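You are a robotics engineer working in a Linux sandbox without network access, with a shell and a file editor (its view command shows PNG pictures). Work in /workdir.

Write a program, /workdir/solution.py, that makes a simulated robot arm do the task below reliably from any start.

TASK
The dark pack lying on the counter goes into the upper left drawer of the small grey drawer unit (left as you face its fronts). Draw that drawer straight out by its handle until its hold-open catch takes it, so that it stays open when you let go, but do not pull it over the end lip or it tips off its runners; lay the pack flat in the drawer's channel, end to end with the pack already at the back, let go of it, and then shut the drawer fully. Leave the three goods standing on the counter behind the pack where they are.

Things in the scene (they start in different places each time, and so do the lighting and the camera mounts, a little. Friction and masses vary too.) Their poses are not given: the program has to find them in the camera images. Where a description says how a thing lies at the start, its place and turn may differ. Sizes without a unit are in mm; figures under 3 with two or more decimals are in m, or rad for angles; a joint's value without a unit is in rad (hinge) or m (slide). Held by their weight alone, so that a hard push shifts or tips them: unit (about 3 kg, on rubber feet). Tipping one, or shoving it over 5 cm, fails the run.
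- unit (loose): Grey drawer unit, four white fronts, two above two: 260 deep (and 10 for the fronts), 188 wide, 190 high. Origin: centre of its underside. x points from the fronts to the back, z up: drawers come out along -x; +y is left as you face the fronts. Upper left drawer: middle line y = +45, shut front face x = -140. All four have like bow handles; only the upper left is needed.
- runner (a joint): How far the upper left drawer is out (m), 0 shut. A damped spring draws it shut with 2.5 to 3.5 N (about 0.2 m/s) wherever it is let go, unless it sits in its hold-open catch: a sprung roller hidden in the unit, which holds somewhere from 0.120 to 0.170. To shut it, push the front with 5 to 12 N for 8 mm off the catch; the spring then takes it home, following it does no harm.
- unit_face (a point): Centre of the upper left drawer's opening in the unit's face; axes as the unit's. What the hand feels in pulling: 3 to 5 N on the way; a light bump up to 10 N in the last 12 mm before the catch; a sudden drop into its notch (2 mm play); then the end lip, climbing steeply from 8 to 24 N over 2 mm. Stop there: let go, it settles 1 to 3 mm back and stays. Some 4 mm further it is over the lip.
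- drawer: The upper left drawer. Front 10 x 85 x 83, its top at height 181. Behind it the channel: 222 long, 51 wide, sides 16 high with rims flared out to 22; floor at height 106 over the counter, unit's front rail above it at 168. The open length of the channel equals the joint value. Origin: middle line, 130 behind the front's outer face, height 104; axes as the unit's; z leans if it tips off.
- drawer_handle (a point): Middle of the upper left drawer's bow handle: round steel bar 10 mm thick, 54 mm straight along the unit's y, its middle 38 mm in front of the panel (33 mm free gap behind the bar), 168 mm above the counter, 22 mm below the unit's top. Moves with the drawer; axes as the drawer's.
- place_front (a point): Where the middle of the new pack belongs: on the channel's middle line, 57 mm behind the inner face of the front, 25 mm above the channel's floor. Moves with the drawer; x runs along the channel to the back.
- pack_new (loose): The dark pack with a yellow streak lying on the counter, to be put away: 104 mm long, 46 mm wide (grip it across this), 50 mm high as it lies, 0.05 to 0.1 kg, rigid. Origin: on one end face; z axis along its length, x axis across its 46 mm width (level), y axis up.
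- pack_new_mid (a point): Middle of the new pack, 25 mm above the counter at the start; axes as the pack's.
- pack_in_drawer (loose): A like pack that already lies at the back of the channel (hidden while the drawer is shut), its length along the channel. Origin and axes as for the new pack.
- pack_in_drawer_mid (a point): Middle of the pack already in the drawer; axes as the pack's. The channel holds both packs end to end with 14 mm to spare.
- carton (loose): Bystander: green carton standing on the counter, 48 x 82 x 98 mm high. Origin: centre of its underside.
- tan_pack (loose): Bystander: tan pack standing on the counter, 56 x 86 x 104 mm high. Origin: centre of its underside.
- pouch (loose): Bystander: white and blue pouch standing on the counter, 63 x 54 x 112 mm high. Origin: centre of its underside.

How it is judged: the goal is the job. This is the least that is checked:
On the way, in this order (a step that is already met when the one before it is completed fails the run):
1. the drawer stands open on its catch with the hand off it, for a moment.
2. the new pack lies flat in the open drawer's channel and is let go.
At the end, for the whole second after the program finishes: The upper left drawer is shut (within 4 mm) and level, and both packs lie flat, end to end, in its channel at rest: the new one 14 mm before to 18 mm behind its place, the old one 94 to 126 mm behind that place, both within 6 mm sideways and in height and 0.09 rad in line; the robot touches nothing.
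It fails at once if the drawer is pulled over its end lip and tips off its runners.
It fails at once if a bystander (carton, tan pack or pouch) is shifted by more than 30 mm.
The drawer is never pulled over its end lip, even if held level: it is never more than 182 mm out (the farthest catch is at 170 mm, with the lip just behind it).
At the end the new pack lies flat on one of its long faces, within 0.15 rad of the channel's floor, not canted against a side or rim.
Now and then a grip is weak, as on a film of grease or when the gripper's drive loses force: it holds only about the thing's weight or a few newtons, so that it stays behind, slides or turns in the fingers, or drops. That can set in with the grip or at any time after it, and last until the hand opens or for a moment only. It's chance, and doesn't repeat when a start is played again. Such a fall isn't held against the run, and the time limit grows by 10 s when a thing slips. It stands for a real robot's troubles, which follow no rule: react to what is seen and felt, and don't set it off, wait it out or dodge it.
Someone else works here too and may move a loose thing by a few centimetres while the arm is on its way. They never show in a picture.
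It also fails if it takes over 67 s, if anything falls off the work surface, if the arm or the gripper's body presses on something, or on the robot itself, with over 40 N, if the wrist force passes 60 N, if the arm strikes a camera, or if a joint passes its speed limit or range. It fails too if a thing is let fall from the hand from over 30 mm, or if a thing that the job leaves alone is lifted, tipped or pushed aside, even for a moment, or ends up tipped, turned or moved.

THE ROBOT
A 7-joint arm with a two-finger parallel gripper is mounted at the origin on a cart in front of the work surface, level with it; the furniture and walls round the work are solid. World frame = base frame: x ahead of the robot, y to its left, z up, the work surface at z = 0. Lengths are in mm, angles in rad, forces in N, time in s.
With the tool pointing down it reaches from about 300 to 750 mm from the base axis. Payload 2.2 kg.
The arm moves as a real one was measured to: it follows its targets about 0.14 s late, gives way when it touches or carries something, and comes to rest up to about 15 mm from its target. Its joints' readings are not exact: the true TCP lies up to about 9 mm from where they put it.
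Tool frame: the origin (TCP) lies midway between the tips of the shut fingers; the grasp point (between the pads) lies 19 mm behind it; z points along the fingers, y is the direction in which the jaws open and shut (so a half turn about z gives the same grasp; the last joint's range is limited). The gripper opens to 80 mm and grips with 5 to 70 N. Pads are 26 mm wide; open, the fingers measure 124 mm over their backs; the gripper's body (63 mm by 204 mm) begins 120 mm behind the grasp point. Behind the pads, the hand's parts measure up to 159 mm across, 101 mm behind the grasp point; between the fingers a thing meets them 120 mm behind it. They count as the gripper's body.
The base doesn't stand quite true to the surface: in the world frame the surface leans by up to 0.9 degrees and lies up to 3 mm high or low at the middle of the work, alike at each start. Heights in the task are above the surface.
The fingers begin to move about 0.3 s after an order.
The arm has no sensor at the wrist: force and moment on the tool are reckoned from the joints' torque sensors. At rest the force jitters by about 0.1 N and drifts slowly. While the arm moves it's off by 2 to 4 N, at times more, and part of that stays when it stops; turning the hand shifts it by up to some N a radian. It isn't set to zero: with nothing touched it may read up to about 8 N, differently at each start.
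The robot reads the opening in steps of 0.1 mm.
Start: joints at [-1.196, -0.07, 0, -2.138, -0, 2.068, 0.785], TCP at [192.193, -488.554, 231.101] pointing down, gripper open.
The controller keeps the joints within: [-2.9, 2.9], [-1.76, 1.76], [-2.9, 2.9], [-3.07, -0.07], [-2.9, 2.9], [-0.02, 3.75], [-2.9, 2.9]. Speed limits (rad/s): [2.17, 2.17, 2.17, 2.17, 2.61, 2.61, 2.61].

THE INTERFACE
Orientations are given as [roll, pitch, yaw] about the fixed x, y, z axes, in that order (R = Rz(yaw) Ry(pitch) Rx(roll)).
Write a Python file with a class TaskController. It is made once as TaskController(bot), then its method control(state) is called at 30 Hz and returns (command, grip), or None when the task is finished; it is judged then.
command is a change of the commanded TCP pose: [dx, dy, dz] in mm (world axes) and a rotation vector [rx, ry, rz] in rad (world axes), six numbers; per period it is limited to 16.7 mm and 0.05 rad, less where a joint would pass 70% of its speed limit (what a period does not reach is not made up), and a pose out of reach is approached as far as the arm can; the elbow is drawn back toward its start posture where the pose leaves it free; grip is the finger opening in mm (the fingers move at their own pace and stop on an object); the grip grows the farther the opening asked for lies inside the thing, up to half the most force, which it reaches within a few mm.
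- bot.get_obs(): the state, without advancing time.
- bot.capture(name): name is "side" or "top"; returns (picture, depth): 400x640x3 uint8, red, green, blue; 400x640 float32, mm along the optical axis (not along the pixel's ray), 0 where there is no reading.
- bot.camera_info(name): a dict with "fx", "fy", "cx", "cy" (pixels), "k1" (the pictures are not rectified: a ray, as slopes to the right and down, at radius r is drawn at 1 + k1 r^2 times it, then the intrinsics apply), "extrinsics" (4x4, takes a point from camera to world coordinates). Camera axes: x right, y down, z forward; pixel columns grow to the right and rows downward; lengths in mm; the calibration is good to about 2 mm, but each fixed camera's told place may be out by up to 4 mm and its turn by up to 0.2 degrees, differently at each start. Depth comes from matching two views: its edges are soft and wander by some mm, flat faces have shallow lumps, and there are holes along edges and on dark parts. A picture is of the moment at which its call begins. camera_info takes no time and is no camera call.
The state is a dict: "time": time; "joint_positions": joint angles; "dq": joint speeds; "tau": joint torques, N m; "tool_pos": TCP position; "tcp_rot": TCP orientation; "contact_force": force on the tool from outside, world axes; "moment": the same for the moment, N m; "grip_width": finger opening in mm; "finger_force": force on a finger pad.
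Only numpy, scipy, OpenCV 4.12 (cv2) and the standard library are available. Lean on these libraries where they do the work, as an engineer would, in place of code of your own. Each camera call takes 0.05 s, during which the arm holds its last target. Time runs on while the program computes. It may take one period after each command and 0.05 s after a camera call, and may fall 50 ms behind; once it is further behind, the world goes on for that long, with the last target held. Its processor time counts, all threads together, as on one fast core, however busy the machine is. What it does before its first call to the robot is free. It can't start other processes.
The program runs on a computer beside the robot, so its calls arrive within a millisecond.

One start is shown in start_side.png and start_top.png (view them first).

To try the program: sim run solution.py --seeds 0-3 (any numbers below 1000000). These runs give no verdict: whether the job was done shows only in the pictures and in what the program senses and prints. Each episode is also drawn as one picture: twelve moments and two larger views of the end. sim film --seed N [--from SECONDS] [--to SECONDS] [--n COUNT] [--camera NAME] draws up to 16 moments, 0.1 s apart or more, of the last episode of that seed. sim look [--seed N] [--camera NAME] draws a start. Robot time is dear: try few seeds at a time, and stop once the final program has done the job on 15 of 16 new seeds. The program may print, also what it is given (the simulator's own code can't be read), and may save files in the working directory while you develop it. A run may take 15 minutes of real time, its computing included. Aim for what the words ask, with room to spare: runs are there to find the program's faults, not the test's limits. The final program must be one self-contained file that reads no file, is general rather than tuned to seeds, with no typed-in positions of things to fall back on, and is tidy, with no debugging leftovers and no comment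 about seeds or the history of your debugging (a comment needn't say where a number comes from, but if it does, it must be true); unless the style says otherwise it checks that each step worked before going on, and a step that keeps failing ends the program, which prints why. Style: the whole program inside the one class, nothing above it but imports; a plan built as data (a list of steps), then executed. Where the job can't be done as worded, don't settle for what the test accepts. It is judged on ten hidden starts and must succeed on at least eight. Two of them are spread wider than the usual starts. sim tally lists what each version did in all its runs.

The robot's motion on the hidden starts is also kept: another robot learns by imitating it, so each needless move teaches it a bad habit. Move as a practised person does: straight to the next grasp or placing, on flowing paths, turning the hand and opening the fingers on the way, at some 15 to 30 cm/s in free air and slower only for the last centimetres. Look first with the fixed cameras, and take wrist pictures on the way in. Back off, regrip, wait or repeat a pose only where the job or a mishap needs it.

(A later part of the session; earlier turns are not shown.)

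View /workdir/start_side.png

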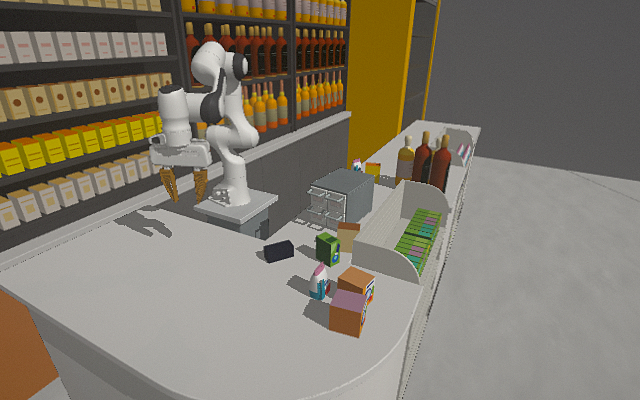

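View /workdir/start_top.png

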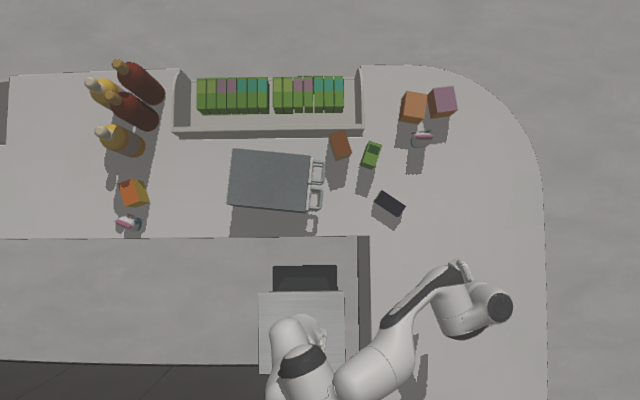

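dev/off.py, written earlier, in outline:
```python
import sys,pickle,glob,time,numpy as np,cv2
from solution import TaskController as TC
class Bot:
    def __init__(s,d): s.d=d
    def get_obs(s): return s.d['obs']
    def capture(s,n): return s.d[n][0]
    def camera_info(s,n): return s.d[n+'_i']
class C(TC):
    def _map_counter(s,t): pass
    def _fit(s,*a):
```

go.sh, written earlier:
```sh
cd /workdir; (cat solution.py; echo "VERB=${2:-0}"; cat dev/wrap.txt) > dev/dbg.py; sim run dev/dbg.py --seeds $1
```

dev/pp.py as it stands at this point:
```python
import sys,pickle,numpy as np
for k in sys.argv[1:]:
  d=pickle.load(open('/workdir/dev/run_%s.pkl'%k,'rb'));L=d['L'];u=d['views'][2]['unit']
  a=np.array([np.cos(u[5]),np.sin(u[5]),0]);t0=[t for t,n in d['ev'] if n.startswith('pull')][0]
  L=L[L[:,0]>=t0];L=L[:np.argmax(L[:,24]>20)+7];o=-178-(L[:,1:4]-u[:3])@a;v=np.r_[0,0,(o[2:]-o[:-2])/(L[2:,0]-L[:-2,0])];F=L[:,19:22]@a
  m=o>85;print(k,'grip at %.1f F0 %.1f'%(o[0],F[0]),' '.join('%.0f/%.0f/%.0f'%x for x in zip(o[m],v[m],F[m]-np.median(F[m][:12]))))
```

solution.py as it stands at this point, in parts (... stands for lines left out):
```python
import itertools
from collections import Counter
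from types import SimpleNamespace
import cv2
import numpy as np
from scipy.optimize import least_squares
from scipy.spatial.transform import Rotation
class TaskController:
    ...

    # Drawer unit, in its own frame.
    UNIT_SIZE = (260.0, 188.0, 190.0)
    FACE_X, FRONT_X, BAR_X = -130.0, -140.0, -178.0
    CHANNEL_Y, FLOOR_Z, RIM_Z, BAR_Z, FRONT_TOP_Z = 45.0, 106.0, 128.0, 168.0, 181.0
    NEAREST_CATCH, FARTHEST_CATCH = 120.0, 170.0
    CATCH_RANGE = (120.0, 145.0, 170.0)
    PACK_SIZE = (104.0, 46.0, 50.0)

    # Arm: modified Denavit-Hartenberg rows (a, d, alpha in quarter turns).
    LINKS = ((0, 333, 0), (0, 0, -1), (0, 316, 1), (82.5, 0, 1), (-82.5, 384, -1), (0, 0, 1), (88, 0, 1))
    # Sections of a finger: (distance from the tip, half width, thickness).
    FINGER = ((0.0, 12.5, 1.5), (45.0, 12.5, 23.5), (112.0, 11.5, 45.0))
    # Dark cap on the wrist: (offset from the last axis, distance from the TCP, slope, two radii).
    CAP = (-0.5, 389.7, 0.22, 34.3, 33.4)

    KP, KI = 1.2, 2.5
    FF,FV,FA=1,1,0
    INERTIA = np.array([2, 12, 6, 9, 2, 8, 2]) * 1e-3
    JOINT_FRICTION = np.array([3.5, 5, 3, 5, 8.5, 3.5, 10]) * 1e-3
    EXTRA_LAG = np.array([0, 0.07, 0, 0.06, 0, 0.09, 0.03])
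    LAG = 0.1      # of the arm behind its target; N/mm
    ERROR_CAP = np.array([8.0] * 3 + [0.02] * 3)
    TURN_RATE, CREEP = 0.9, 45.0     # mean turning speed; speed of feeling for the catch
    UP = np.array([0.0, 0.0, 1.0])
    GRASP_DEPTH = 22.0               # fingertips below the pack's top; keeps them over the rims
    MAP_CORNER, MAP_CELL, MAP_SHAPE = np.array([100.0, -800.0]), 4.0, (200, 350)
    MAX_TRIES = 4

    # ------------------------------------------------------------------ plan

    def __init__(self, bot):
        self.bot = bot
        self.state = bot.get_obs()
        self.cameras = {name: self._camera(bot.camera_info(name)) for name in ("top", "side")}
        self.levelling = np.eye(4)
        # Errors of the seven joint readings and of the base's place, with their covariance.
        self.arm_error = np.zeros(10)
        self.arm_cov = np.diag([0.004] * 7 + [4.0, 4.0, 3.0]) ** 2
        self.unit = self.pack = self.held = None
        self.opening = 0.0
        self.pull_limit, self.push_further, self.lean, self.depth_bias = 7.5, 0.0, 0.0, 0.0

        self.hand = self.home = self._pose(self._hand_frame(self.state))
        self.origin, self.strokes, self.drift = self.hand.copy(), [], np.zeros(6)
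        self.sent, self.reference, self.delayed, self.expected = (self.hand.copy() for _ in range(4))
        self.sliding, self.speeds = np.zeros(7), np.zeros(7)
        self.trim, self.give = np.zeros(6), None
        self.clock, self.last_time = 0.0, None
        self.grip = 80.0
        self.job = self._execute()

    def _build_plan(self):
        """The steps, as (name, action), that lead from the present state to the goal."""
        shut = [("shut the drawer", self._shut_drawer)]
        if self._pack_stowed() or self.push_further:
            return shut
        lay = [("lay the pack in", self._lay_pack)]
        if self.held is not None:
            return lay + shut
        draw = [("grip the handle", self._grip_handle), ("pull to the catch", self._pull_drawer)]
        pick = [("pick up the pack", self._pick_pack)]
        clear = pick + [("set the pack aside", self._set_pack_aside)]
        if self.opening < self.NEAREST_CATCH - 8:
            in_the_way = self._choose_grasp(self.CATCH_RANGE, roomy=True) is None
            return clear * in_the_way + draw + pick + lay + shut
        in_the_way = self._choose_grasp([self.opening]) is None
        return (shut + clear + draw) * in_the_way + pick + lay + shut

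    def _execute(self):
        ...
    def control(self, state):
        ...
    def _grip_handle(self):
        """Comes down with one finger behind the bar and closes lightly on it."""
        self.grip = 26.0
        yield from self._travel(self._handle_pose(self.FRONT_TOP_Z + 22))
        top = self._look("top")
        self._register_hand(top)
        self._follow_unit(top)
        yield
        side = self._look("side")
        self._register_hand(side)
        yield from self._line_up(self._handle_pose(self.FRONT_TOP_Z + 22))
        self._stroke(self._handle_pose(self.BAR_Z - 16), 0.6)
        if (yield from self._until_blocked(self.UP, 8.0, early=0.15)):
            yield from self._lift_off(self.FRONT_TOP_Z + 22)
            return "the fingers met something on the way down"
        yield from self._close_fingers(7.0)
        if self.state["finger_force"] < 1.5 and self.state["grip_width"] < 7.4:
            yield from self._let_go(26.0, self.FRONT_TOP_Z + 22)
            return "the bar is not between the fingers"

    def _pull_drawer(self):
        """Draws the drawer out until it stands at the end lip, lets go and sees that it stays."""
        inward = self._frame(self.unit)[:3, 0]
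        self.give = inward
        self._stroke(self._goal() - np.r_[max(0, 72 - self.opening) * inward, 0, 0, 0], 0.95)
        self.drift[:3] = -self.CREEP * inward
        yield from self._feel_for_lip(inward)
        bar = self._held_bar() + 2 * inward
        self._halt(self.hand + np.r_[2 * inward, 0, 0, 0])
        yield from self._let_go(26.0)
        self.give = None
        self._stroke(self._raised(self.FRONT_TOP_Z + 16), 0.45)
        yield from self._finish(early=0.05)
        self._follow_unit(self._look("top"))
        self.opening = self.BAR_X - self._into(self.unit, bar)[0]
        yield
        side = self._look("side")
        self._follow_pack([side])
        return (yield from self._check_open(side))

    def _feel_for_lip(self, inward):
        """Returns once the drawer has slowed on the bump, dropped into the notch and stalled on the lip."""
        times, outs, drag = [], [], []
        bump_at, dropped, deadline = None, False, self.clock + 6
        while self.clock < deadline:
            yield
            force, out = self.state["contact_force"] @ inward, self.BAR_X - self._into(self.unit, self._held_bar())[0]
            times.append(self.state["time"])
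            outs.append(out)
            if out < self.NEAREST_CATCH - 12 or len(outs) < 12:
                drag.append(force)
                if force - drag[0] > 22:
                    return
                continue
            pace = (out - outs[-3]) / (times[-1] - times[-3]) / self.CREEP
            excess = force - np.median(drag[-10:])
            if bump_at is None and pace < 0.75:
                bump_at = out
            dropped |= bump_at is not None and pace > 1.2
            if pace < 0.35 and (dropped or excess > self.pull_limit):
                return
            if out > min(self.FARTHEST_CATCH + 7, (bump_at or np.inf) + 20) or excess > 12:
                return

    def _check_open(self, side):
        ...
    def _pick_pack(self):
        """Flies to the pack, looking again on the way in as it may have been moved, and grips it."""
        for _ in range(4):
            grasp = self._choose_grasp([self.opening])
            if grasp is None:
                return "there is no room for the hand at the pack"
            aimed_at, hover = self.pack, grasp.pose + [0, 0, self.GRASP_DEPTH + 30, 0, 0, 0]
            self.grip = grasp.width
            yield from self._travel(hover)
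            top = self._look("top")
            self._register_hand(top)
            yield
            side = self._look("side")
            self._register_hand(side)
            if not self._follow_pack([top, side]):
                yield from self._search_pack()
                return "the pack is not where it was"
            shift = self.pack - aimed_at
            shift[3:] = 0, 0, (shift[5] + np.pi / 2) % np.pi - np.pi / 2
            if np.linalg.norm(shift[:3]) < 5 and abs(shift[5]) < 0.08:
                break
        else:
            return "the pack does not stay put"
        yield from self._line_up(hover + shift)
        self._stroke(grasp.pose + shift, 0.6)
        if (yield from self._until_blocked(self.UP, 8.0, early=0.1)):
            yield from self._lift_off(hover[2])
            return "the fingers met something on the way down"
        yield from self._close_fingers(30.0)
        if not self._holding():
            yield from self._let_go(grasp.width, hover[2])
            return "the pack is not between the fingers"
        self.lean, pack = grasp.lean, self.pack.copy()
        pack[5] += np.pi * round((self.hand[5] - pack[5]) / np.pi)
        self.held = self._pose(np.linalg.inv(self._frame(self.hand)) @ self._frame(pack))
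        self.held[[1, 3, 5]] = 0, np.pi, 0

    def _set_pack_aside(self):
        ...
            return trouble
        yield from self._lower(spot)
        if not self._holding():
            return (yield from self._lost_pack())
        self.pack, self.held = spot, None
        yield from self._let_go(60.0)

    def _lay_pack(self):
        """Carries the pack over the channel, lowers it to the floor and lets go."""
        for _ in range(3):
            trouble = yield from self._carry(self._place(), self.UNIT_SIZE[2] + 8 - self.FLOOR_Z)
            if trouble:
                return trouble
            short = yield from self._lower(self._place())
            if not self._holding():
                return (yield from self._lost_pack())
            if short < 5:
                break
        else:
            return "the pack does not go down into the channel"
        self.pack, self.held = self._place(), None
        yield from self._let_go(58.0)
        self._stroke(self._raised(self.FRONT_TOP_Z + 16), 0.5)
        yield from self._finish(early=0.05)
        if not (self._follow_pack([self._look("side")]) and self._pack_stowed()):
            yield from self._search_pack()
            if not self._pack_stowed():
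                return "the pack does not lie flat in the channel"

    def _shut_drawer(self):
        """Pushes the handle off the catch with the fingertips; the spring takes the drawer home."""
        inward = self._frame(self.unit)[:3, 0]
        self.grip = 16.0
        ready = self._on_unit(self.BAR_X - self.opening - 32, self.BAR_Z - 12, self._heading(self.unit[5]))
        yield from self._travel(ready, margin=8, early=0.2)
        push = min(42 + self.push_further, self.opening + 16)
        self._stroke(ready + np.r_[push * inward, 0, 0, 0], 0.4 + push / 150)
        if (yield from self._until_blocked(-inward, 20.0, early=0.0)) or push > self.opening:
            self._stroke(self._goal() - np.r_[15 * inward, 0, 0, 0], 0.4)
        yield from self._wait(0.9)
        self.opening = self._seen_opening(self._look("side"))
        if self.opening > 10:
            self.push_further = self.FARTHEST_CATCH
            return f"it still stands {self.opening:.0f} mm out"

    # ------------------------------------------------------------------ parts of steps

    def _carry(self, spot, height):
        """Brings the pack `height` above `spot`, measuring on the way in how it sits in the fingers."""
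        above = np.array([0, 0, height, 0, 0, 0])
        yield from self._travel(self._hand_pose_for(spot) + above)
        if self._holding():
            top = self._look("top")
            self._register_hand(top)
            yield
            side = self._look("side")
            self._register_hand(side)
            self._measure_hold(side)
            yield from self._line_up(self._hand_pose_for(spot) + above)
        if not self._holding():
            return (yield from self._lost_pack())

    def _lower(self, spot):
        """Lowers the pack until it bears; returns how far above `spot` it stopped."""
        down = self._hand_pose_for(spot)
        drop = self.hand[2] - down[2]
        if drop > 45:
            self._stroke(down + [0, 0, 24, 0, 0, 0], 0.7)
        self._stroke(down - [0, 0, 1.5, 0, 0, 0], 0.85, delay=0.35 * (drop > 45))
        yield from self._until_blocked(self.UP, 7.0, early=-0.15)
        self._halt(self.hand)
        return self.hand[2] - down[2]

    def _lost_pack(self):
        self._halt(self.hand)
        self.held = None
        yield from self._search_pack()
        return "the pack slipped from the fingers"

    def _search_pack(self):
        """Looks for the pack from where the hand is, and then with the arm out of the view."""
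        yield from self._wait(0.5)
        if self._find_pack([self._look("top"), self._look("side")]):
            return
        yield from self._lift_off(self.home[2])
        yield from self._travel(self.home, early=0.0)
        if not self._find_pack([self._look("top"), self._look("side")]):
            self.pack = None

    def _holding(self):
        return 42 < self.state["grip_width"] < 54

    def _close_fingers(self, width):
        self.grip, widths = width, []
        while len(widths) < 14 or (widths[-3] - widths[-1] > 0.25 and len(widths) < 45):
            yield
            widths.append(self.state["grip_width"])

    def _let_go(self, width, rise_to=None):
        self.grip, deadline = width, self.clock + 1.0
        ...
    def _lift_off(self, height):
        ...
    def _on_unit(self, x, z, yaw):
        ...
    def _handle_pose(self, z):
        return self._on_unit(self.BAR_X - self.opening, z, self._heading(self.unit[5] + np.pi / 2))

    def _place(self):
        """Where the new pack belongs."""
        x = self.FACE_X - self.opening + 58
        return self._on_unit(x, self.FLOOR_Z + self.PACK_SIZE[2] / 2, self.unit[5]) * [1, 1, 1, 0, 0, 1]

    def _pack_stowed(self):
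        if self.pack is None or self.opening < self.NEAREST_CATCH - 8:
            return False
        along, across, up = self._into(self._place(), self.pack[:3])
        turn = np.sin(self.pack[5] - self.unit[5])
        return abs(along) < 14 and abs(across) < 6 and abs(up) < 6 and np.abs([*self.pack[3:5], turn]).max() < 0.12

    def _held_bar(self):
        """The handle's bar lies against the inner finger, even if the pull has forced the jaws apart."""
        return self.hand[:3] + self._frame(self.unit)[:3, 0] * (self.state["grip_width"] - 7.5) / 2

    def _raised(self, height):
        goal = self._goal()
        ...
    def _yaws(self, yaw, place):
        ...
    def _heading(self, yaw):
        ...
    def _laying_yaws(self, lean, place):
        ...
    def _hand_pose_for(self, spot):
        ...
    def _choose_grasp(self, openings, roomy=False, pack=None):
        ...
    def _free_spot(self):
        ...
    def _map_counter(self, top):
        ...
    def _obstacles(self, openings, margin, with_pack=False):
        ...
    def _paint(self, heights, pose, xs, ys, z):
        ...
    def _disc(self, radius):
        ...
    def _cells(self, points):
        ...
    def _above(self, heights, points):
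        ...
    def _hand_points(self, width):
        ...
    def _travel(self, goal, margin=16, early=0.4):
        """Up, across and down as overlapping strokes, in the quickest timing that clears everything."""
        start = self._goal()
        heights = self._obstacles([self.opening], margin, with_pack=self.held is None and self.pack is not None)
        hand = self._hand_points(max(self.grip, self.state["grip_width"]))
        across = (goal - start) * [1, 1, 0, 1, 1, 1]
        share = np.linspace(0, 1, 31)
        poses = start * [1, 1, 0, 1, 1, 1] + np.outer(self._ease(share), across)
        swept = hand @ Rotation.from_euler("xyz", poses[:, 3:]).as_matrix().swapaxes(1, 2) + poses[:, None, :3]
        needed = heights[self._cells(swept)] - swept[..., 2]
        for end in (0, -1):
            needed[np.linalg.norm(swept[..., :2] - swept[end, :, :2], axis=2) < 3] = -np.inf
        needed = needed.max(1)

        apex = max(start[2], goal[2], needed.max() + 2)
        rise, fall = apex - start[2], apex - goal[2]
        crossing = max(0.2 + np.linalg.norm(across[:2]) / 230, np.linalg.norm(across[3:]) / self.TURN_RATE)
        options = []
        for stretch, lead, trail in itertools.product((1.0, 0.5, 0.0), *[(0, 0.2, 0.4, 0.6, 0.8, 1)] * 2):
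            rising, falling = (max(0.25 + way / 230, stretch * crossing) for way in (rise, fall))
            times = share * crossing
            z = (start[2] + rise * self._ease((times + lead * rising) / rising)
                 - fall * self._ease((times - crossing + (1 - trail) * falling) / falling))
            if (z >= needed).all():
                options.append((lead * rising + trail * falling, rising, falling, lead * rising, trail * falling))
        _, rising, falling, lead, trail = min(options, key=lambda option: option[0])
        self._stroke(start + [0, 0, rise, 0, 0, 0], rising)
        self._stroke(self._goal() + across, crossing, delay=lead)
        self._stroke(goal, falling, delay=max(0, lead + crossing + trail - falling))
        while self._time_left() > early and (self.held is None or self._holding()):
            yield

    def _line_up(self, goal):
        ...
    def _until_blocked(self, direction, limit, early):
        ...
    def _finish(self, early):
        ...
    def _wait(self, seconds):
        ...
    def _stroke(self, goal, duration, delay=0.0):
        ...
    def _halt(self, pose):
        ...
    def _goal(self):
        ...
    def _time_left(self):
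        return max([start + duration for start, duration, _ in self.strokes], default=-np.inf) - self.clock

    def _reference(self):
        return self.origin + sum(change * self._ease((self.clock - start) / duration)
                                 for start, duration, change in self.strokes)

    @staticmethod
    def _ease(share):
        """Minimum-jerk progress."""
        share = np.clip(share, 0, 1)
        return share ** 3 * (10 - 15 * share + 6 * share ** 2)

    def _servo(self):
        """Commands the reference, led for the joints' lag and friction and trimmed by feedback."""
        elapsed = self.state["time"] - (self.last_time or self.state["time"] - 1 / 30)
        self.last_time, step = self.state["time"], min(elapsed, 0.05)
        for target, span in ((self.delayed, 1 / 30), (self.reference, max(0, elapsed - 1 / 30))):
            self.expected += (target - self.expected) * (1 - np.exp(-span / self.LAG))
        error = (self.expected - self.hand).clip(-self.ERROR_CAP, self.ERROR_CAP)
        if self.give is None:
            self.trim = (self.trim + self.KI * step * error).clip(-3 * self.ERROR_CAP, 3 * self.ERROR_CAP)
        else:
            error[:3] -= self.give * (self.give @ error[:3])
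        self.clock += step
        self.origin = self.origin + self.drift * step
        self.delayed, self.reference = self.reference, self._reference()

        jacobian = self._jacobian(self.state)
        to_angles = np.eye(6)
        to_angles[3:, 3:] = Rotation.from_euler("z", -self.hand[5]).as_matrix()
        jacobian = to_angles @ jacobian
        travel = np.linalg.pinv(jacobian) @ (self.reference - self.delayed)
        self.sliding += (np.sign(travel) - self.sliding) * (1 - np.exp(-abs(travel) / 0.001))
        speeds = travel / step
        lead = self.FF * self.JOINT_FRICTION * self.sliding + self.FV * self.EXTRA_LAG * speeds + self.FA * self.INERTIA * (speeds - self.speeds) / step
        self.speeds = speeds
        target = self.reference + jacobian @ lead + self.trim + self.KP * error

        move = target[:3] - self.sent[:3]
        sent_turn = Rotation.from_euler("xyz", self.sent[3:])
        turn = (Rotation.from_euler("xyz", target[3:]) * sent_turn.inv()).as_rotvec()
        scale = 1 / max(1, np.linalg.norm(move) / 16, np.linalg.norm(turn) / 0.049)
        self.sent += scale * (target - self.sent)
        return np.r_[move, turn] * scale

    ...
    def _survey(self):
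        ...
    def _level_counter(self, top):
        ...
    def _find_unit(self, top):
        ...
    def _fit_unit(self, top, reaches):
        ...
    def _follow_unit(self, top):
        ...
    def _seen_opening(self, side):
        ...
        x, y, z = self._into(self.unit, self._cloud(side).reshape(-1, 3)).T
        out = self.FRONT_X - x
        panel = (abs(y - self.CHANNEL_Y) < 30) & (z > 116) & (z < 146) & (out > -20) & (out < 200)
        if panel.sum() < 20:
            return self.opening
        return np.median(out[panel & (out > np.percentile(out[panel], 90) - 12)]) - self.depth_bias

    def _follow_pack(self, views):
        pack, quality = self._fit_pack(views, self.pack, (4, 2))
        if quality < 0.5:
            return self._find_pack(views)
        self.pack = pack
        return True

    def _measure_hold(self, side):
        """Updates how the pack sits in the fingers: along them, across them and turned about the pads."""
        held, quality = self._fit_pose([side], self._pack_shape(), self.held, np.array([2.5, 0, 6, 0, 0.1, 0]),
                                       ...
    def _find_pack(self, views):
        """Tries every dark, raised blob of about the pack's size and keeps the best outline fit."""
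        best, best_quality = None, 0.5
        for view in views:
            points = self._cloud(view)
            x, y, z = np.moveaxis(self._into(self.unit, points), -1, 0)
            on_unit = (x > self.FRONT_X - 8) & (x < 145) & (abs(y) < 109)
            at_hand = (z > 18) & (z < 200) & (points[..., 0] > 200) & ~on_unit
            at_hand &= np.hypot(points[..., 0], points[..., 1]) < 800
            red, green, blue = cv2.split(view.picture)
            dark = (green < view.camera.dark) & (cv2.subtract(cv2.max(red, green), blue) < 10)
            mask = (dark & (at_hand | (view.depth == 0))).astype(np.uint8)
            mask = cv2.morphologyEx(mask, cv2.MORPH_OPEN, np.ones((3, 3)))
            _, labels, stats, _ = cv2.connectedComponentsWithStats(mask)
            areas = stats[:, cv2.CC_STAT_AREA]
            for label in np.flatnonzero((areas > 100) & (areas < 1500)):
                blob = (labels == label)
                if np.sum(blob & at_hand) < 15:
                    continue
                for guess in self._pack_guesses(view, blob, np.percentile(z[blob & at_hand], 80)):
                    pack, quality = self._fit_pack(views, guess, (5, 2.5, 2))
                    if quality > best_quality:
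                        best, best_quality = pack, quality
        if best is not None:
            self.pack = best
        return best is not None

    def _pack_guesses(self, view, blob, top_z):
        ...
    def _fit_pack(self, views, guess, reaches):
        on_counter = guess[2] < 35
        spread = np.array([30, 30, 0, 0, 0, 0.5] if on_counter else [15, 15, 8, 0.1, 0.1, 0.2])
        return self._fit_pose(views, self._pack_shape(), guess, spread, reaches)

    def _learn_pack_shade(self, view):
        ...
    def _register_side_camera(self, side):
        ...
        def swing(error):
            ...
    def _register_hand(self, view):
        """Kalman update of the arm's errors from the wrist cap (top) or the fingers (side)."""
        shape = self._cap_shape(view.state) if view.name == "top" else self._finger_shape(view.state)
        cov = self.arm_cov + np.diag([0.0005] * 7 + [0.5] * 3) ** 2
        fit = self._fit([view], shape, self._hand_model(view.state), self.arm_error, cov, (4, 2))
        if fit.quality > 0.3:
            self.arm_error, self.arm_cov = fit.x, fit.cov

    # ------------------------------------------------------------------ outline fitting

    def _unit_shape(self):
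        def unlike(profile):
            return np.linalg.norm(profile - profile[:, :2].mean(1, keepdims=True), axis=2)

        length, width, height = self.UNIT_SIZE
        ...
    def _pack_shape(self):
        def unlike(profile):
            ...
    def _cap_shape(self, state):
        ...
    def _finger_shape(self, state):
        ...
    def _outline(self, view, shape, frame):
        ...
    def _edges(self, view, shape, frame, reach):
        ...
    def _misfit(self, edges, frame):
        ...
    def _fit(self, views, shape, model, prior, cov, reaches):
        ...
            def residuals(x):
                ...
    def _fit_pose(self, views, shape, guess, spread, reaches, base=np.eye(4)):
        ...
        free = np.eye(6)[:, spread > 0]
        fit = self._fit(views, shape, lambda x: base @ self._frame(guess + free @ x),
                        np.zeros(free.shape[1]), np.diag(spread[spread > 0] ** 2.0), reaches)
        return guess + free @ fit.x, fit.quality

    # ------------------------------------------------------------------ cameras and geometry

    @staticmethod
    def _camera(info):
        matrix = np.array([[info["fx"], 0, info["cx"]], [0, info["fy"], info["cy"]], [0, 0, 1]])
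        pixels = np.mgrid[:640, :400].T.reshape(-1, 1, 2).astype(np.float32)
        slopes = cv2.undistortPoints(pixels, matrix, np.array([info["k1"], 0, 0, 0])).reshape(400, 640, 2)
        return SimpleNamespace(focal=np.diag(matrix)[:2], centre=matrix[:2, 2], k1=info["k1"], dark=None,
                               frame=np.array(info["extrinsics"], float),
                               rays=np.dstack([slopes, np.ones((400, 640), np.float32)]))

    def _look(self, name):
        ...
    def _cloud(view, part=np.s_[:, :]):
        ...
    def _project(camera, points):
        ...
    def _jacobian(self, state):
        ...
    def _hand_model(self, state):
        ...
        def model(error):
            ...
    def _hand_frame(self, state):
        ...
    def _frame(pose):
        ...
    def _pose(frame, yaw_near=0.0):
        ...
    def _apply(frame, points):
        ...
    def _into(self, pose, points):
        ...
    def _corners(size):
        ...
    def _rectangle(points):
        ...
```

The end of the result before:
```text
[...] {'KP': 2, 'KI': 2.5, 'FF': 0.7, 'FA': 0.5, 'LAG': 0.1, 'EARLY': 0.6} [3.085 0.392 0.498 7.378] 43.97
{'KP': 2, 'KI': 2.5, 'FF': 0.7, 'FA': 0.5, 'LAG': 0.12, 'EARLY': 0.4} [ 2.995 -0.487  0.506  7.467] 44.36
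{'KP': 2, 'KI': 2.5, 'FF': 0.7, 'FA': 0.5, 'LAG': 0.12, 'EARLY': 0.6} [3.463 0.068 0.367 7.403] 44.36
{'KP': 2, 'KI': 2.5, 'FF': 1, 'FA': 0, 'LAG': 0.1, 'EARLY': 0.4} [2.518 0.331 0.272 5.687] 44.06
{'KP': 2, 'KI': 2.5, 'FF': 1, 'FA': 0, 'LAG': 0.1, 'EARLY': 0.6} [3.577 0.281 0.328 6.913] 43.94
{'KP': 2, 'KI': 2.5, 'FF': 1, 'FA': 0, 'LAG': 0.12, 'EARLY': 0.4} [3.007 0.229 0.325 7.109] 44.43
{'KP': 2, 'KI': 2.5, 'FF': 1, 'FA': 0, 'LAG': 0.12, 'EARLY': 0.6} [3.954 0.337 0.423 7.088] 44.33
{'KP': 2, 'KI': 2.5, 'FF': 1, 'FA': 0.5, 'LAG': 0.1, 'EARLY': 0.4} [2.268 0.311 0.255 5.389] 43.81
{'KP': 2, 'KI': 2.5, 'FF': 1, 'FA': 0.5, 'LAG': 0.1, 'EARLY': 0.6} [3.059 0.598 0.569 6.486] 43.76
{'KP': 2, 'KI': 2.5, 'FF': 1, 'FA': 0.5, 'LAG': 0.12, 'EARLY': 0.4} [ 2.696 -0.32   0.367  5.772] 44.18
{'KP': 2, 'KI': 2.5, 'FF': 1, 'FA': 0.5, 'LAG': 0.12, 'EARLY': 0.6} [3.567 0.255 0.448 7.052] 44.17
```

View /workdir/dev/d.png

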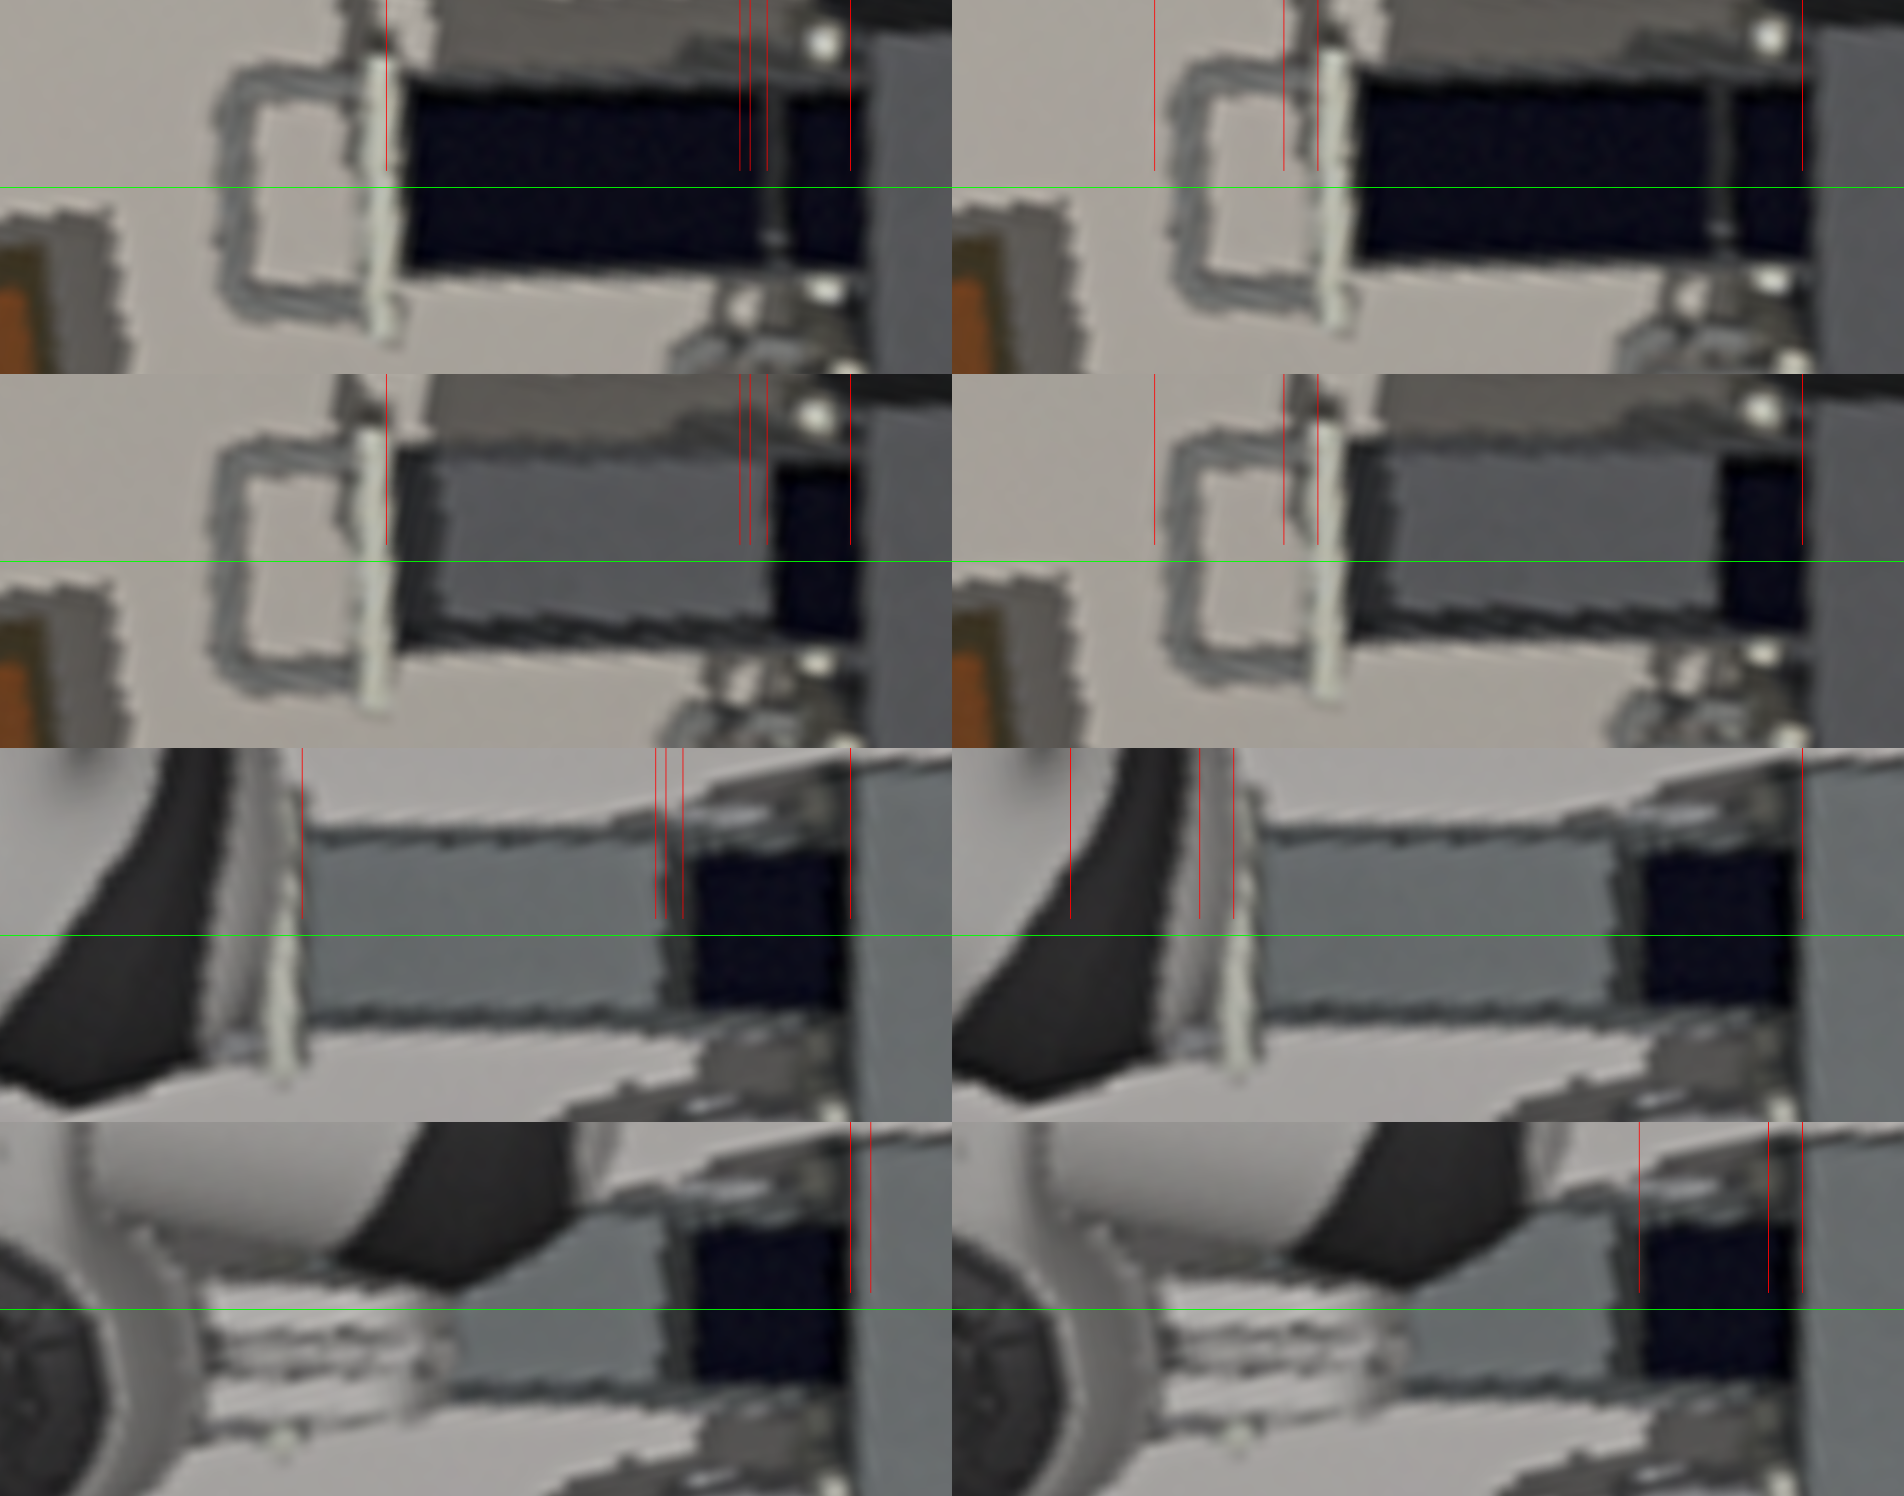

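```bash
cd /workdir; python3 - <<'E'
s=open('solution.py').read()
def rep(a,b):
    global s
    assert s.count(a)==1,a
    s=s.replace(a,b)
def between(a,b,new):
    global s
    i=s.index(a);j=s.index(b,i);s=s[:i]+new+s[j:]
rep("speeds = travel / step\n        lead = self.FF * self.JOINT_FRICTION * self.sliding + self.FV * self.EXTRA_LAG * speeds + self.FA * self.INERTIA * (speeds - self.speeds) / step\n        self.speeds = speeds","lead = self.JOINT_FRICTION * self.sliding + self.EXTRA_LAG * travel / step")
rep("self.sliding, self.speeds = np.zeros(7), np.zeros(7)","self.sliding = np.zeros(7)")
rep("    FF,FV,FA=1,1,0\n    INERTIA = np.array([2, 12, 6, 9, 2, 8, 2]) * 1e-3\n","")
rep("GRASP_DEPTH = 22.0","GRASP_DEPTH = 21.0")
rep("[0.004] * 7 + [4.0","[0.004] * 4 + [0.006] * 3 + [4.0")
rep("0.9, 45.0 ","0.78, 45.0 ")
rep("        self.pull_limit, self.push_further, self.lean, self.depth_bias = 7.5, 0.0, 0.0, 0.0\n","        self.stowed, self.lean, self.depth_bias = False, 0.0, 0.0\n")
rep("if self._pack_stowed() or self.push_further:","if self.stowed:")
rep("in_the_way = self._choose_grasp([self.opening]) is None","in_the_way = self._on_counter(self.pack) and self._choose_grasp([self.opening]) is None")
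rep("        on_counter = guess[2] < 35\n","")
rep("if on_counter else","if self._on_counter(guess) else")
rep("0.2 + np.linalg.norm(across[:2]) / 230","0.35 + np.linalg.norm(across[:2]) / 200")
rep("0.25 + way / 230","0.35 + way / 230")
# handle
rep('''            return "the bar is not between the fingers"
''','''            return "the bar is not between the fingers"
        if self.opening == 0:
            self._register_touch()
''')
rep("self._stroke(self._handle_pose(self.BAR_Z - 16), 0.6)","self._stroke(self._handle_pose(self.BAR_Z - 16), 0.65)")
rep("    # ------------------------------------------------------------------ outline fitting",'''    def _register_touch(self):
        """Kalman update of the arm's errors from the shut drawer's bar lying between the fingers."""
        inward = self._frame(self.unit)[:3, 0]
        slope = np.r_[inward @ self._jacobian(self.state)[:3], inward]
        surprise = np.clip(self.BAR_X - self._into(self.unit, self.hand[:3])[0], -6, 6)
        cov = self.arm_cov + np.diag([0, 0, 0, 0, 0, 0, 0, 1.5, 1.5, 0]) ** 2 * 0
        gain = cov @ slope / (slope @ cov @ slope + 0.7 ** 2)
        self.arm_error = self.arm_error + gain * surprise
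        self.arm_cov = cov - np.outer(gain, slope @ cov)
        before, self.hand = self.hand, self._pose(self._hand_frame(self.state), self.hand[5])
        self.trim -= self.hand - before
        self._halt(self.hand)

    # ------------------------------------------------------------------ outline fitting''')
rep("        cov = self.arm_cov + np.diag([0, 0, 0, 0, 0, 0, 0, 1.5, 1.5, 0]) ** 2 * 0\n","        cov = self.arm_cov\n")
rep("max(0, 72 - self.opening) * inward, 0, 0, 0], 0.95)","max(0, 66 - self.opening) * inward, 0, 0, 0], 1.0)")
rep('''        bar = self._held_bar() + 2 * inward
        self._halt(self.hand + np.r_[2 * inward, 0, 0, 0])
        yield from self._let_go(26.0)
''','''        bar, width = self._held_bar() + self.SETTLING * inward, self.state["grip_width"]
        self._halt(self.hand + np.r_[(2 + max(0, width - 66) / 2) * inward, 0, 0, 0])
        yield from self._let_go(min(80.0, width + 18))
''')
rep("    PACK_SIZE =","    SETTLING = 7.0\n    PACK_SIZE =")
rep("bump_at, dropped, deadline = None, False,","bump_at, steady, dropped, deadline = None, False, False,")
rep('''            dropped |= bump_at is not None and pace > 1.2
            if pace < 0.35 and (dropped or excess > self.pull_limit):
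''','''            steady |= pace < 1.0
            dropped |= steady and pace > 1.2
            if pace < 0.55 and (dropped or excess > 9):
''')
rep("self.FARTHEST_CATCH + 7,","self.FARTHEST_CATCH + 10,")
rep('''            if not self._follow_pack([top, side]):
                yield from self._search_pack()
                return "the pack is not where it was"
''','''            trouble = self.opening and (yield from self._check_open(side))
            if trouble:
                return trouble
            if not self._follow_pack([top, side]):
                yield from self._search_pack()
                return "the pack is not where it was"
''')
rep("self._stroke(grasp.pose + shift, 0.6)","self._stroke(grasp.pose + shift, 0.65)")
rep('''    def _follow_pack(self, views):
''','''    def _follow_pack(self, views):
        """Updates the pack's pose; on the drawer it is too well hidden for that, and is left as it was."""
        if not self._on_counter(self.pack):
            return True
''')
between("    def _lay_pack(","    # ------------------------------------------------------------------ parts",'''    def _lay_pack(self):
        """Carries the pack over the channel, lowers it to the floor and lets go."""
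        axes = self._frame(self.unit)[:3, :2].T
        nudge = np.zeros(6)
        for _ in range(4):
            # The gap is longer above the old pack, so come in farther from the front and close up below it.
            entry = np.r_[np.clip((self.opening - 115) / 2, 0, 4) * axes[0], 0, 0, 0]
            place = self._place() + nudge
            trouble = yield from self._carry(place + entry, self.UNIT_SIZE[2] + 7 - self.FLOOR_Z)
            if trouble:
                return trouble
            short, push = yield from self._lower(place)
            if not self._holding():
                return (yield from self._lost_pack())
            if short < 4.5:
                break
            if short > 60:    # on the drawer's front
                nudge[:3] += 4 * axes[0]
            elif short > 32:  # on the old pack
                nudge[:3] -= 4 * axes[0]
            else:             # on a rim, whose flare pushes toward the middle
                nudge[:3] += np.clip(push @ axes[1], -3, 3) * axes[1]
            yield from self._lift_off(self.hand[2] - short + self.UNIT_SIZE[2] + 7 - self.FLOOR_Z)
        else:
            return "the pack does not go down into the channel"
        self.pack, self.held = self._place(), None
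        yield from self._let_go(58.0)
        self._stroke(self._raised(self.FRONT_TOP_Z + 16), 0.55)
        yield from self._finish(early=0.05)
        self.stowed = self._sees_pack_stowed(self._look("side"))
        if not self.stowed:
            yield from self._search_pack()
        if not self.stowed:
            return "the pack does not lie flat in the channel"

    def _shut_drawer(self):
        """Pushes the handle off the catch with the fingertips, follows it home and leaves it."""
        inward = self._frame(self.unit)[:3, 0]
        along = np.r_[inward, 0, 0, 0]
        self.grip = 16.0
        home = self._on_unit(self.BAR_X - 17.5, self.BAR_Z - 12, self._heading(self.unit[5]))
        yield from self._travel(home - (self.opening + 14) * along, margin=8, early=0.25)
        delay = max(0, self._time_left() - 0.2)
        self._stroke(home - max(0, self.opening - 16) * along, 0.75, delay)
        self._stroke(home, 0.35 + self.opening / 170, delay + 0.4)
        yield from self._wait(delay + 0.15)
        free, jammed = self.state["contact_force"] @ inward, False
        while self._time_left() > -0.1 and not jammed:
            yield
            on_catch = (home - self.hand)[:3] @ inward > self.opening - 22
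            jammed = free - self.state["contact_force"] @ inward > (18 if on_catch else 10)
        felt = (home - self.hand)[:3] @ inward
        if jammed:
            self._halt(self.hand)
        self._stroke(self._goal() + [0, 0, 20, 0, 0, 0] - 20 * along, 0.5)
        yield from self._finish(early=-0.1)
        seen = self._seen_opening(self._look("side"))
        self.opening = 0.0
        if felt > 5 or seen > 14:
            self.opening = max(felt, seen)
            return f"it still stands {self.opening:.0f} mm out"

''')
between("    def _lower(","    def _holding(",'''    def _lower(self, spot):
        """Lowers the pack until it bears; returns how far above `spot` it stopped, and the force met."""
        down, free = self._hand_pose_for(spot), self.state["contact_force"]
        high = self._goal()[2] - down[2] > 45
        if high:
            self._stroke(np.r_[self._goal()[:2], down[2] + 22, down[3:]], 0.8)
            self._stroke(down + [0, 0, 22, 0, 0, 0], 0.3, delay=0.2)
        self._stroke(down - [0, 0, 1.5, 0, 0, 0], 0.9, delay=0.4 * high)
        yield from self._until_blocked(self.UP, 6.5, early=-0.1)
        self._halt(self.hand)
        return self.hand[2] - down[2], self.state["contact_force"] - free

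    def _lost_pack(self):
        self._halt(self.hand)
        self.held, self.pack = None, None
        yield from self._search_pack()
        return "the pack slipped from the fingers"

    def _search_pack(self):
        """Looks for the pack from where the hand is, and then with the arm out of the view."""
        yield from self._lift_off(min(self.hand[2] + 60, self.home[2]))
        for view_is_clear in (False, True):
            yield from self._travel(self.home, early=0.0) if view_is_clear else self._wait(0.3)
            top, side = self._look("top"), self._look("side")
            self.stowed = self._sees_pack_stowed(top if view_is_clear else side)
            if self.stowed:
                self.pack = self._place()
                return
            if self._find_pack([top, side]) and (view_is_clear or self._on_counter(self.pack)):
                return
            self.pack = None

''')
between("    def _pack_stowed(","    def _held_bar(",'''    @staticmethod
    def _on_counter(pack):
        return pack[2] < 35

''')
rep("self.FACE_X - self.opening + 58","self.FACE_X - self.opening + 57")
rep("    def _follow_pack(",'''    def _sees_pack_stowed(self, view):
        """Whether the pack's place in the open drawer is filled with something dark and nothing sticks up."""
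        along, across, up = self._into(self._place(), self._cloud(view)[self._dark(view)]).T
        there = (abs(along) < 48) & (abs(across) < 30) & (abs(up - 35) < 45)
        return self.opening > 0 and there.sum() > 25 and 18 < np.percentile(up[there], 92) < 32

    @staticmethod
    def _dark(view):
        red, green, blue = cv2.split(view.picture)
        return (green < view.camera.dark) & (cv2.subtract(cv2.max(red, green), blue) < 10)

    def _follow_pack(''')
rep('''            red, green, blue = cv2.split(view.picture)
            dark = (green < view.camera.dark) & (cv2.subtract(cv2.max(red, green), blue) < 10)
            mask = (dark & (at_hand''','''            mask = (self._dark(view) & (at_hand''')
rep("            at_hand = (z > 18) & (z < 200) & (points[..., 0] > 200) & ~on_unit\n","""            on_unit |= (x > self.FACE_X - self.opening + 110) & (x < 0) & (abs(y - self.CHANNEL_Y) < 30) & (z < 162)
            at_hand = (z > 18) & (z < 240) & (points[..., 0] > 200) & ~on_unit
""")
open('solution.py','w').write(s)
s=open('dev/wrap.txt').read()
rep("round(r,1),'off'","round(r[0],1),r[1],'off'")
rep("    def _build_plan(s):",'''    def _register_touch(s):
        a=s.hand.copy();super()._register_touch();s.P('touch %.1f'%(s.BAR_X-s._into(s.unit,a[:3])[0]),(s.hand-a)[:3],s.arm_error*([1000]*7+[1]*3))
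    def _follow_unit(s,t):
        a=s.unit.copy();super()._follow_unit(t)
        if (a!=s.unit).any(): s.P('UNIT moved',s.q,s.unit-a)
    def _sees_pack_stowed(s,view):
        along, across, up = s._into(s._place(), s._cloud(view)[s._dark(view)]).T
        there = (abs(along) < 48) & (abs(across) < 30) & (abs(up - 35) < 45)
        s.P('stow',there.sum(),np.percentile(np.r_[up[there],0],[50,80,92,98]));return super()._sees_pack_stowed(view)
    def _build_plan(s):''')
open('dev/wrap.txt','w').write(s)
E
cat > dev/op.py <<'E'
from off import *
from types import SimpleNamespace as NS
for k in sys.argv[1:]:
    d=pickle.load(open('/workdir/dev/run_%s.pkl'%k,'rb'));v=d['views'];c=TC(Bot({**v[0],**v[1]}));c._survey()
    W=[w for w in v if w['opening']>100];o=W[0]['opening'];c.unit=W[0]['unit'];c.opening=o;r=[]
    i=[j for j,w in enumerate(v) if w is W[0]][0]
    for w in v[i-1:i+4]:
      if 'top' in w:
        view=NS(name='top',camera=c.cameras['top'],picture=w['top'][0][0],depth=w['top'][0][1]);sh=c._pack_shape();sh.keep=lambda p:p[:,0]<-51.9
        p,q=c._fit_pose([view],sh,np.array([-130-o+167,45,131,0,0,0.]),np.array([10,0,0,0,0,0]),(3,2),base=c._frame(c.unit));r.append('%.1f(q%.1f)'%(p[0]-(-130-o+167),q))
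    print(k,'felt %.1f'%o,'old pack further back by',r)
E
bash dev/go.sh 1-4 0; ls -t dev/run_* | head -4 | sed 's/[^0-9]//g' | xargs > dev/last; python3 dev/pp.py $(cat dev/last); cd dev; python3 op.py $(cat last)
```

```text
seed 1: ran (23.55 s, 0.15 s of it while the program computed)
  peaks (forces smoothed over 0.04 s; joint_speed as a share of its limit): {'wrist_N': 8.79, 'joint_speed': 0.59}
  printed:
    0.06 seen 4.8 had 0.0
    0.06 plan 5 415268 [577.89 251.56   1.73] [ 448.86 -354.98   25.      0.      0.      1.91]
    5.02 touch 2.6 [-0.86  2.02 -0.72] [ 2.03  0.65  3.32 -3.54  1.79 -0.85 -1.18 -1.52  4.91 -0.67]
    8.13 pack True 1.0 [-0.2 -0.4  0.   0.   0.  -0. ]
    8.13 seen 134.7 had 135.2
    9.77 seen 133.6 had 135.2
    9.77 pack True 1.0 [-0.1   0.08  0.    0.    0.   -0.  ]
    13.53 hold 0.59 [1.74 3.77 0.01] [2.26 1.9  0.01]
    15.12 short 0.4 [-1.83 -3.14  8.12] off [-0.44  0.36  0.35]
    16.05 stow 61 [24.89 26.22 28.18 30.43]
    22.20 seen 1.0 had 135.2
    Done: the pack is in the drawer and the drawer is shut.
seed 2: ran (21.86 s, 0.16 s of it while the program computed)
  peaks (forces smoothed over 0.04 s; joint_speed as a share of its limit): {'wrist_N': 11.23, 'joint_speed': 0.32}; upsets: ['pack_new was moved 19 mm at 10.0 s']
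  printed:
    0.06 seen 2.2 had 0.0
    0.06 plan 5 400074 [571.22 283.22   1.41] [ 437.31 -382.61   25.      0.      0.      2.77]
    5.03 touch 2.8 [-0.3   2.25 -0.58] [ 3.53  5.07  3.41 -1.07  7.99 -0.62 -1.27  2.56  1.75 -2.12]
    8.43 UNIT moved 0.91 [-1.76 -1.92  0.    0.    0.    0.01]
    8.51 pack True 0.95 [-0.53  0.52  0.    0.    0.    0.  ]
    8.51 seen 150.9 had 148.7
    10.31 seen 149.1 had 148.7
    10.31 pack True 0.98 [17.45 -9.41  0.    0.    0.   -0.01]
    10.47 seen 151.8 had 148.7
    10.47 pack True 1.0 [-0.07 -0.06  0.    0.    0.    0.  ]
    14.54 hold 0.59 [-1.47  3.73  0.  ] [-1.98  2.02  0.01]
    16.26 short 0.8 [0.03 0.49 2.18] off [-0.21  0.74  0.78]
    17.19 stow 108 [20.67 27.35 29.17 31.32]
    20.51 seen -0.2 had 148.7
    Done: the pack is in the drawer and the drawer is shut.
seed 3: ran (22.88 s, 0.15 s of it while the program computed)
  peaks (forces smoothed over 0.04 s; joint_speed as a share of its limit): {'wrist_N': 9.77, 'joint_speed': 0.6}; upsets: ['pack_new was moved 25 mm at 1.2 s']
  printed:
    0.06 seen -3.8 had 0.0
    0.06 plan 5 415506 [539.51 203.39   1.59] [ 417.6  -395.59   25.      0.      0.      2.27]
    4.68 touch -0.2 [ 0.07 -0.15  0.05] [ 3.12 -2.32  2.66 -4.28  3.53 -5.61 -0.18  1.64 -2.68  2.77]
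    7.63 pack True 0.88 [-13.14  21.98   0.     0.     0.    -0.  ]
    7.63 seen 127.5 had 124.3
    9.13 seen 126.9 had 124.3
    9.13 pack True 0.85 [-0.12 -0.1   0.    0.    0.   -0.  ]
    12.77 hold 0.7 [-0.24  4.08  0.  ] [-0.26  3.45 -0.  ]
    14.52 short 0.8 [ 0.58 -1.02  1.16] off [0.05 0.27 0.75]
    15.45 stow 80 [20.34 23.96 24.8  26.8 ]
    21.53 seen 0.8 had 124.3
    Done: the pack is in the drawer and the drawer is shut.
seed 4: ran (21.47 s, 0.14 s of it while the program computed)
  peaks (forces smoothed over 0.04 s; joint_speed as a share of its limit): {'wrist_N': 12.06, 'joint_speed': 0.35}
  printed:
    0.07 seen 0.8 had 0.0
    0.07 plan 5 417021 [532.28 301.88   1.4 ] [ 391.94 -364.58   25.      0.      0.      2.75]
    5.11 touch 2.4 [-0.2   2.01 -0.52] [ 1.62  0.33  0.76 -4.23  3.36 -0.06 -0.93 -2.45  3.28 -1.71]
    8.66 pack True 1.0 [ 0.96 -0.99  0.    0.    0.    0.01]
    8.66 seen 155.0 had 151.3
    10.46 seen 154.2 had 151.3
    10.46 pack True 0.98 [-0.3   0.42  0.    0.    0.   -0.  ]
    14.39 hold 0.62 [-1.36  3.22  0.  ] [-1.15 -0.41  0.02]
    15.84 short 1.8 [-3.27 -2.4  12.34] off [-1.    0.53  1.81]
    16.77 stow 114 [15.71 25.17 27.03 27.56]
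    20.12 seen 2.3 had 151.3
    Done: the pack is in the drawer and the drawer is shut.
seed 1 drawn, picture: /workdir/pics/film_33_1.png
seed 2 drawn, picture: /workdir/pics/film_33_2.png
seed 3 drawn, picture: /workdir/pics/film_33_3.png
seed 4 drawn, picture: /workdir/pics/film_33_4.png
4 run
400074 grip at 0.6 F0 -0.8 85/114/1 88/102/-0 91/90/1 93/78/0 96/67/1 97/58/-0 99/50/0 100/44/-1 102/40/0 103/37/-1 104/36/-2 105/35/-1 106/36/-1 107/36/0 109/37/1 110/38/-0 111/39/-1 113/40/-1 114/41/-1 115/42/0 117/42/1 118/42/0 120/43/-0 121/43/1 123/44/0 124/44/0 126/44/0 127/44/1 129/44/1 130/44/0 132/44/1 133/45/0 135/45/-0 136/45/-0 138/45/-1 139/45/1 141/45/1 142/45/1 143/44/1 145/40/2 146/35/2 147/30/3 148/27/4 148/26/4 149/27/2 151/35/1 153/53/1 155/65/-0 157/58/3 158/41/5 158/24/4 159/14/4 158/2/1 158/-13/-2 157/-25/-5 156/-22/-4 156/-11/-4
417021 grip at 0.5 F0 -3.1 85/87/0 88/75/-0 90/64/1 91/56/1 93/50/1 95/47/-0 96/44/-1 97/43/-1 99/41/-1 100/41/-1 102/41/1 103/41/1 104/42/0 106/43/1 107/43/2 109/44/0 110/44/-1 112/45/1 113/45/0 115/45/1 116/45/1 118/45/2 119/45/1 121/45/-0 122/46/1 124/46/0 125/46/-1 127/46/0 128/46/1 130/47/0 132/47/1 133/47/1 135/47/1 136/47/1 138/47/1 139/47/1 141/46/1 142/46/2 144/44/3 145/39/3 146/33/2 147/28/2 148/26/3 149/26/3 150/29/2 151/41/1 154/59/1 156/64/2 157/51/5 158/33/7 158/19/7 158/11/7 158/2/4 158/-13/-0 157/-25/-3 156/-24/-3 156/-15/-4
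415506 grip at -0.0 F0 0.0 87/100/1 90/90/-1 92/80/1 94/72/-1 96/64/-1 98/56/-0 100/49/-0 101/44/0 102/41/0 104/39/-0 105/39/1 106/39/2 108/39/2 109/40/2 110/40/2 112/40/2 113/41/1 114/42/0 116/42/-0 117/42/0 118/38/3 119/30/3 120/22/4 120/18/3 121/16/4 122/18/4 122/23/3 124/33/2 126/55/2 129/71/1 130/60/7 131/33/4 131/17/5 132/14/5 132/6/1 131/-6/-2 131/-14/-3 130/-13/-3 130/-9/-1
415268 grip at 0.5 F0 3.8 87/117/1 91/108/-1 94/97/-0 96/86/-1 99/76/-0 101/65/-1 102/57/0 104/51/-1 105/46/0 107/42/1 108/40/1 109/38/1 111/38/-0 112/38/-1 113/39/1 115/39/1 116/40/-1 117/41/-1 119/42/1 120/42/1 122/43/0 123/43/1 124/43/1 126/43/0 127/44/-0 129/43/1 130/36/3 130/24/4 131/15/3 131/12/3 132/13/4 132/15/3 133/16/3 133/18/2 134/26/0 136/42/-1 139/63/0 141/73/5 142/46/3 142/18/4 143/14/3 143/6/0 142/-7/-3 142/-15/-4 141/-14/-3 141/-12/-1
400074 felt 148.7 old pack further back by ['0.6(q1.0)', '0.5(q1.0)', '0.5(q1.0)']
417021 felt 151.3 old pack further back by ['-0.9(q0.9)', '-0.9(q0.9)', '0.0(q0.0)']
415506 felt 124.3 old pack further back by ['-1.5(q0.5)', '-1.4(q1.0)', '-1.4(q0.2)']
415268 felt 135.2 old pack further back by ['1.9(q0.0)', '1.1(q0.9)', '0.8(q0.4)']
```

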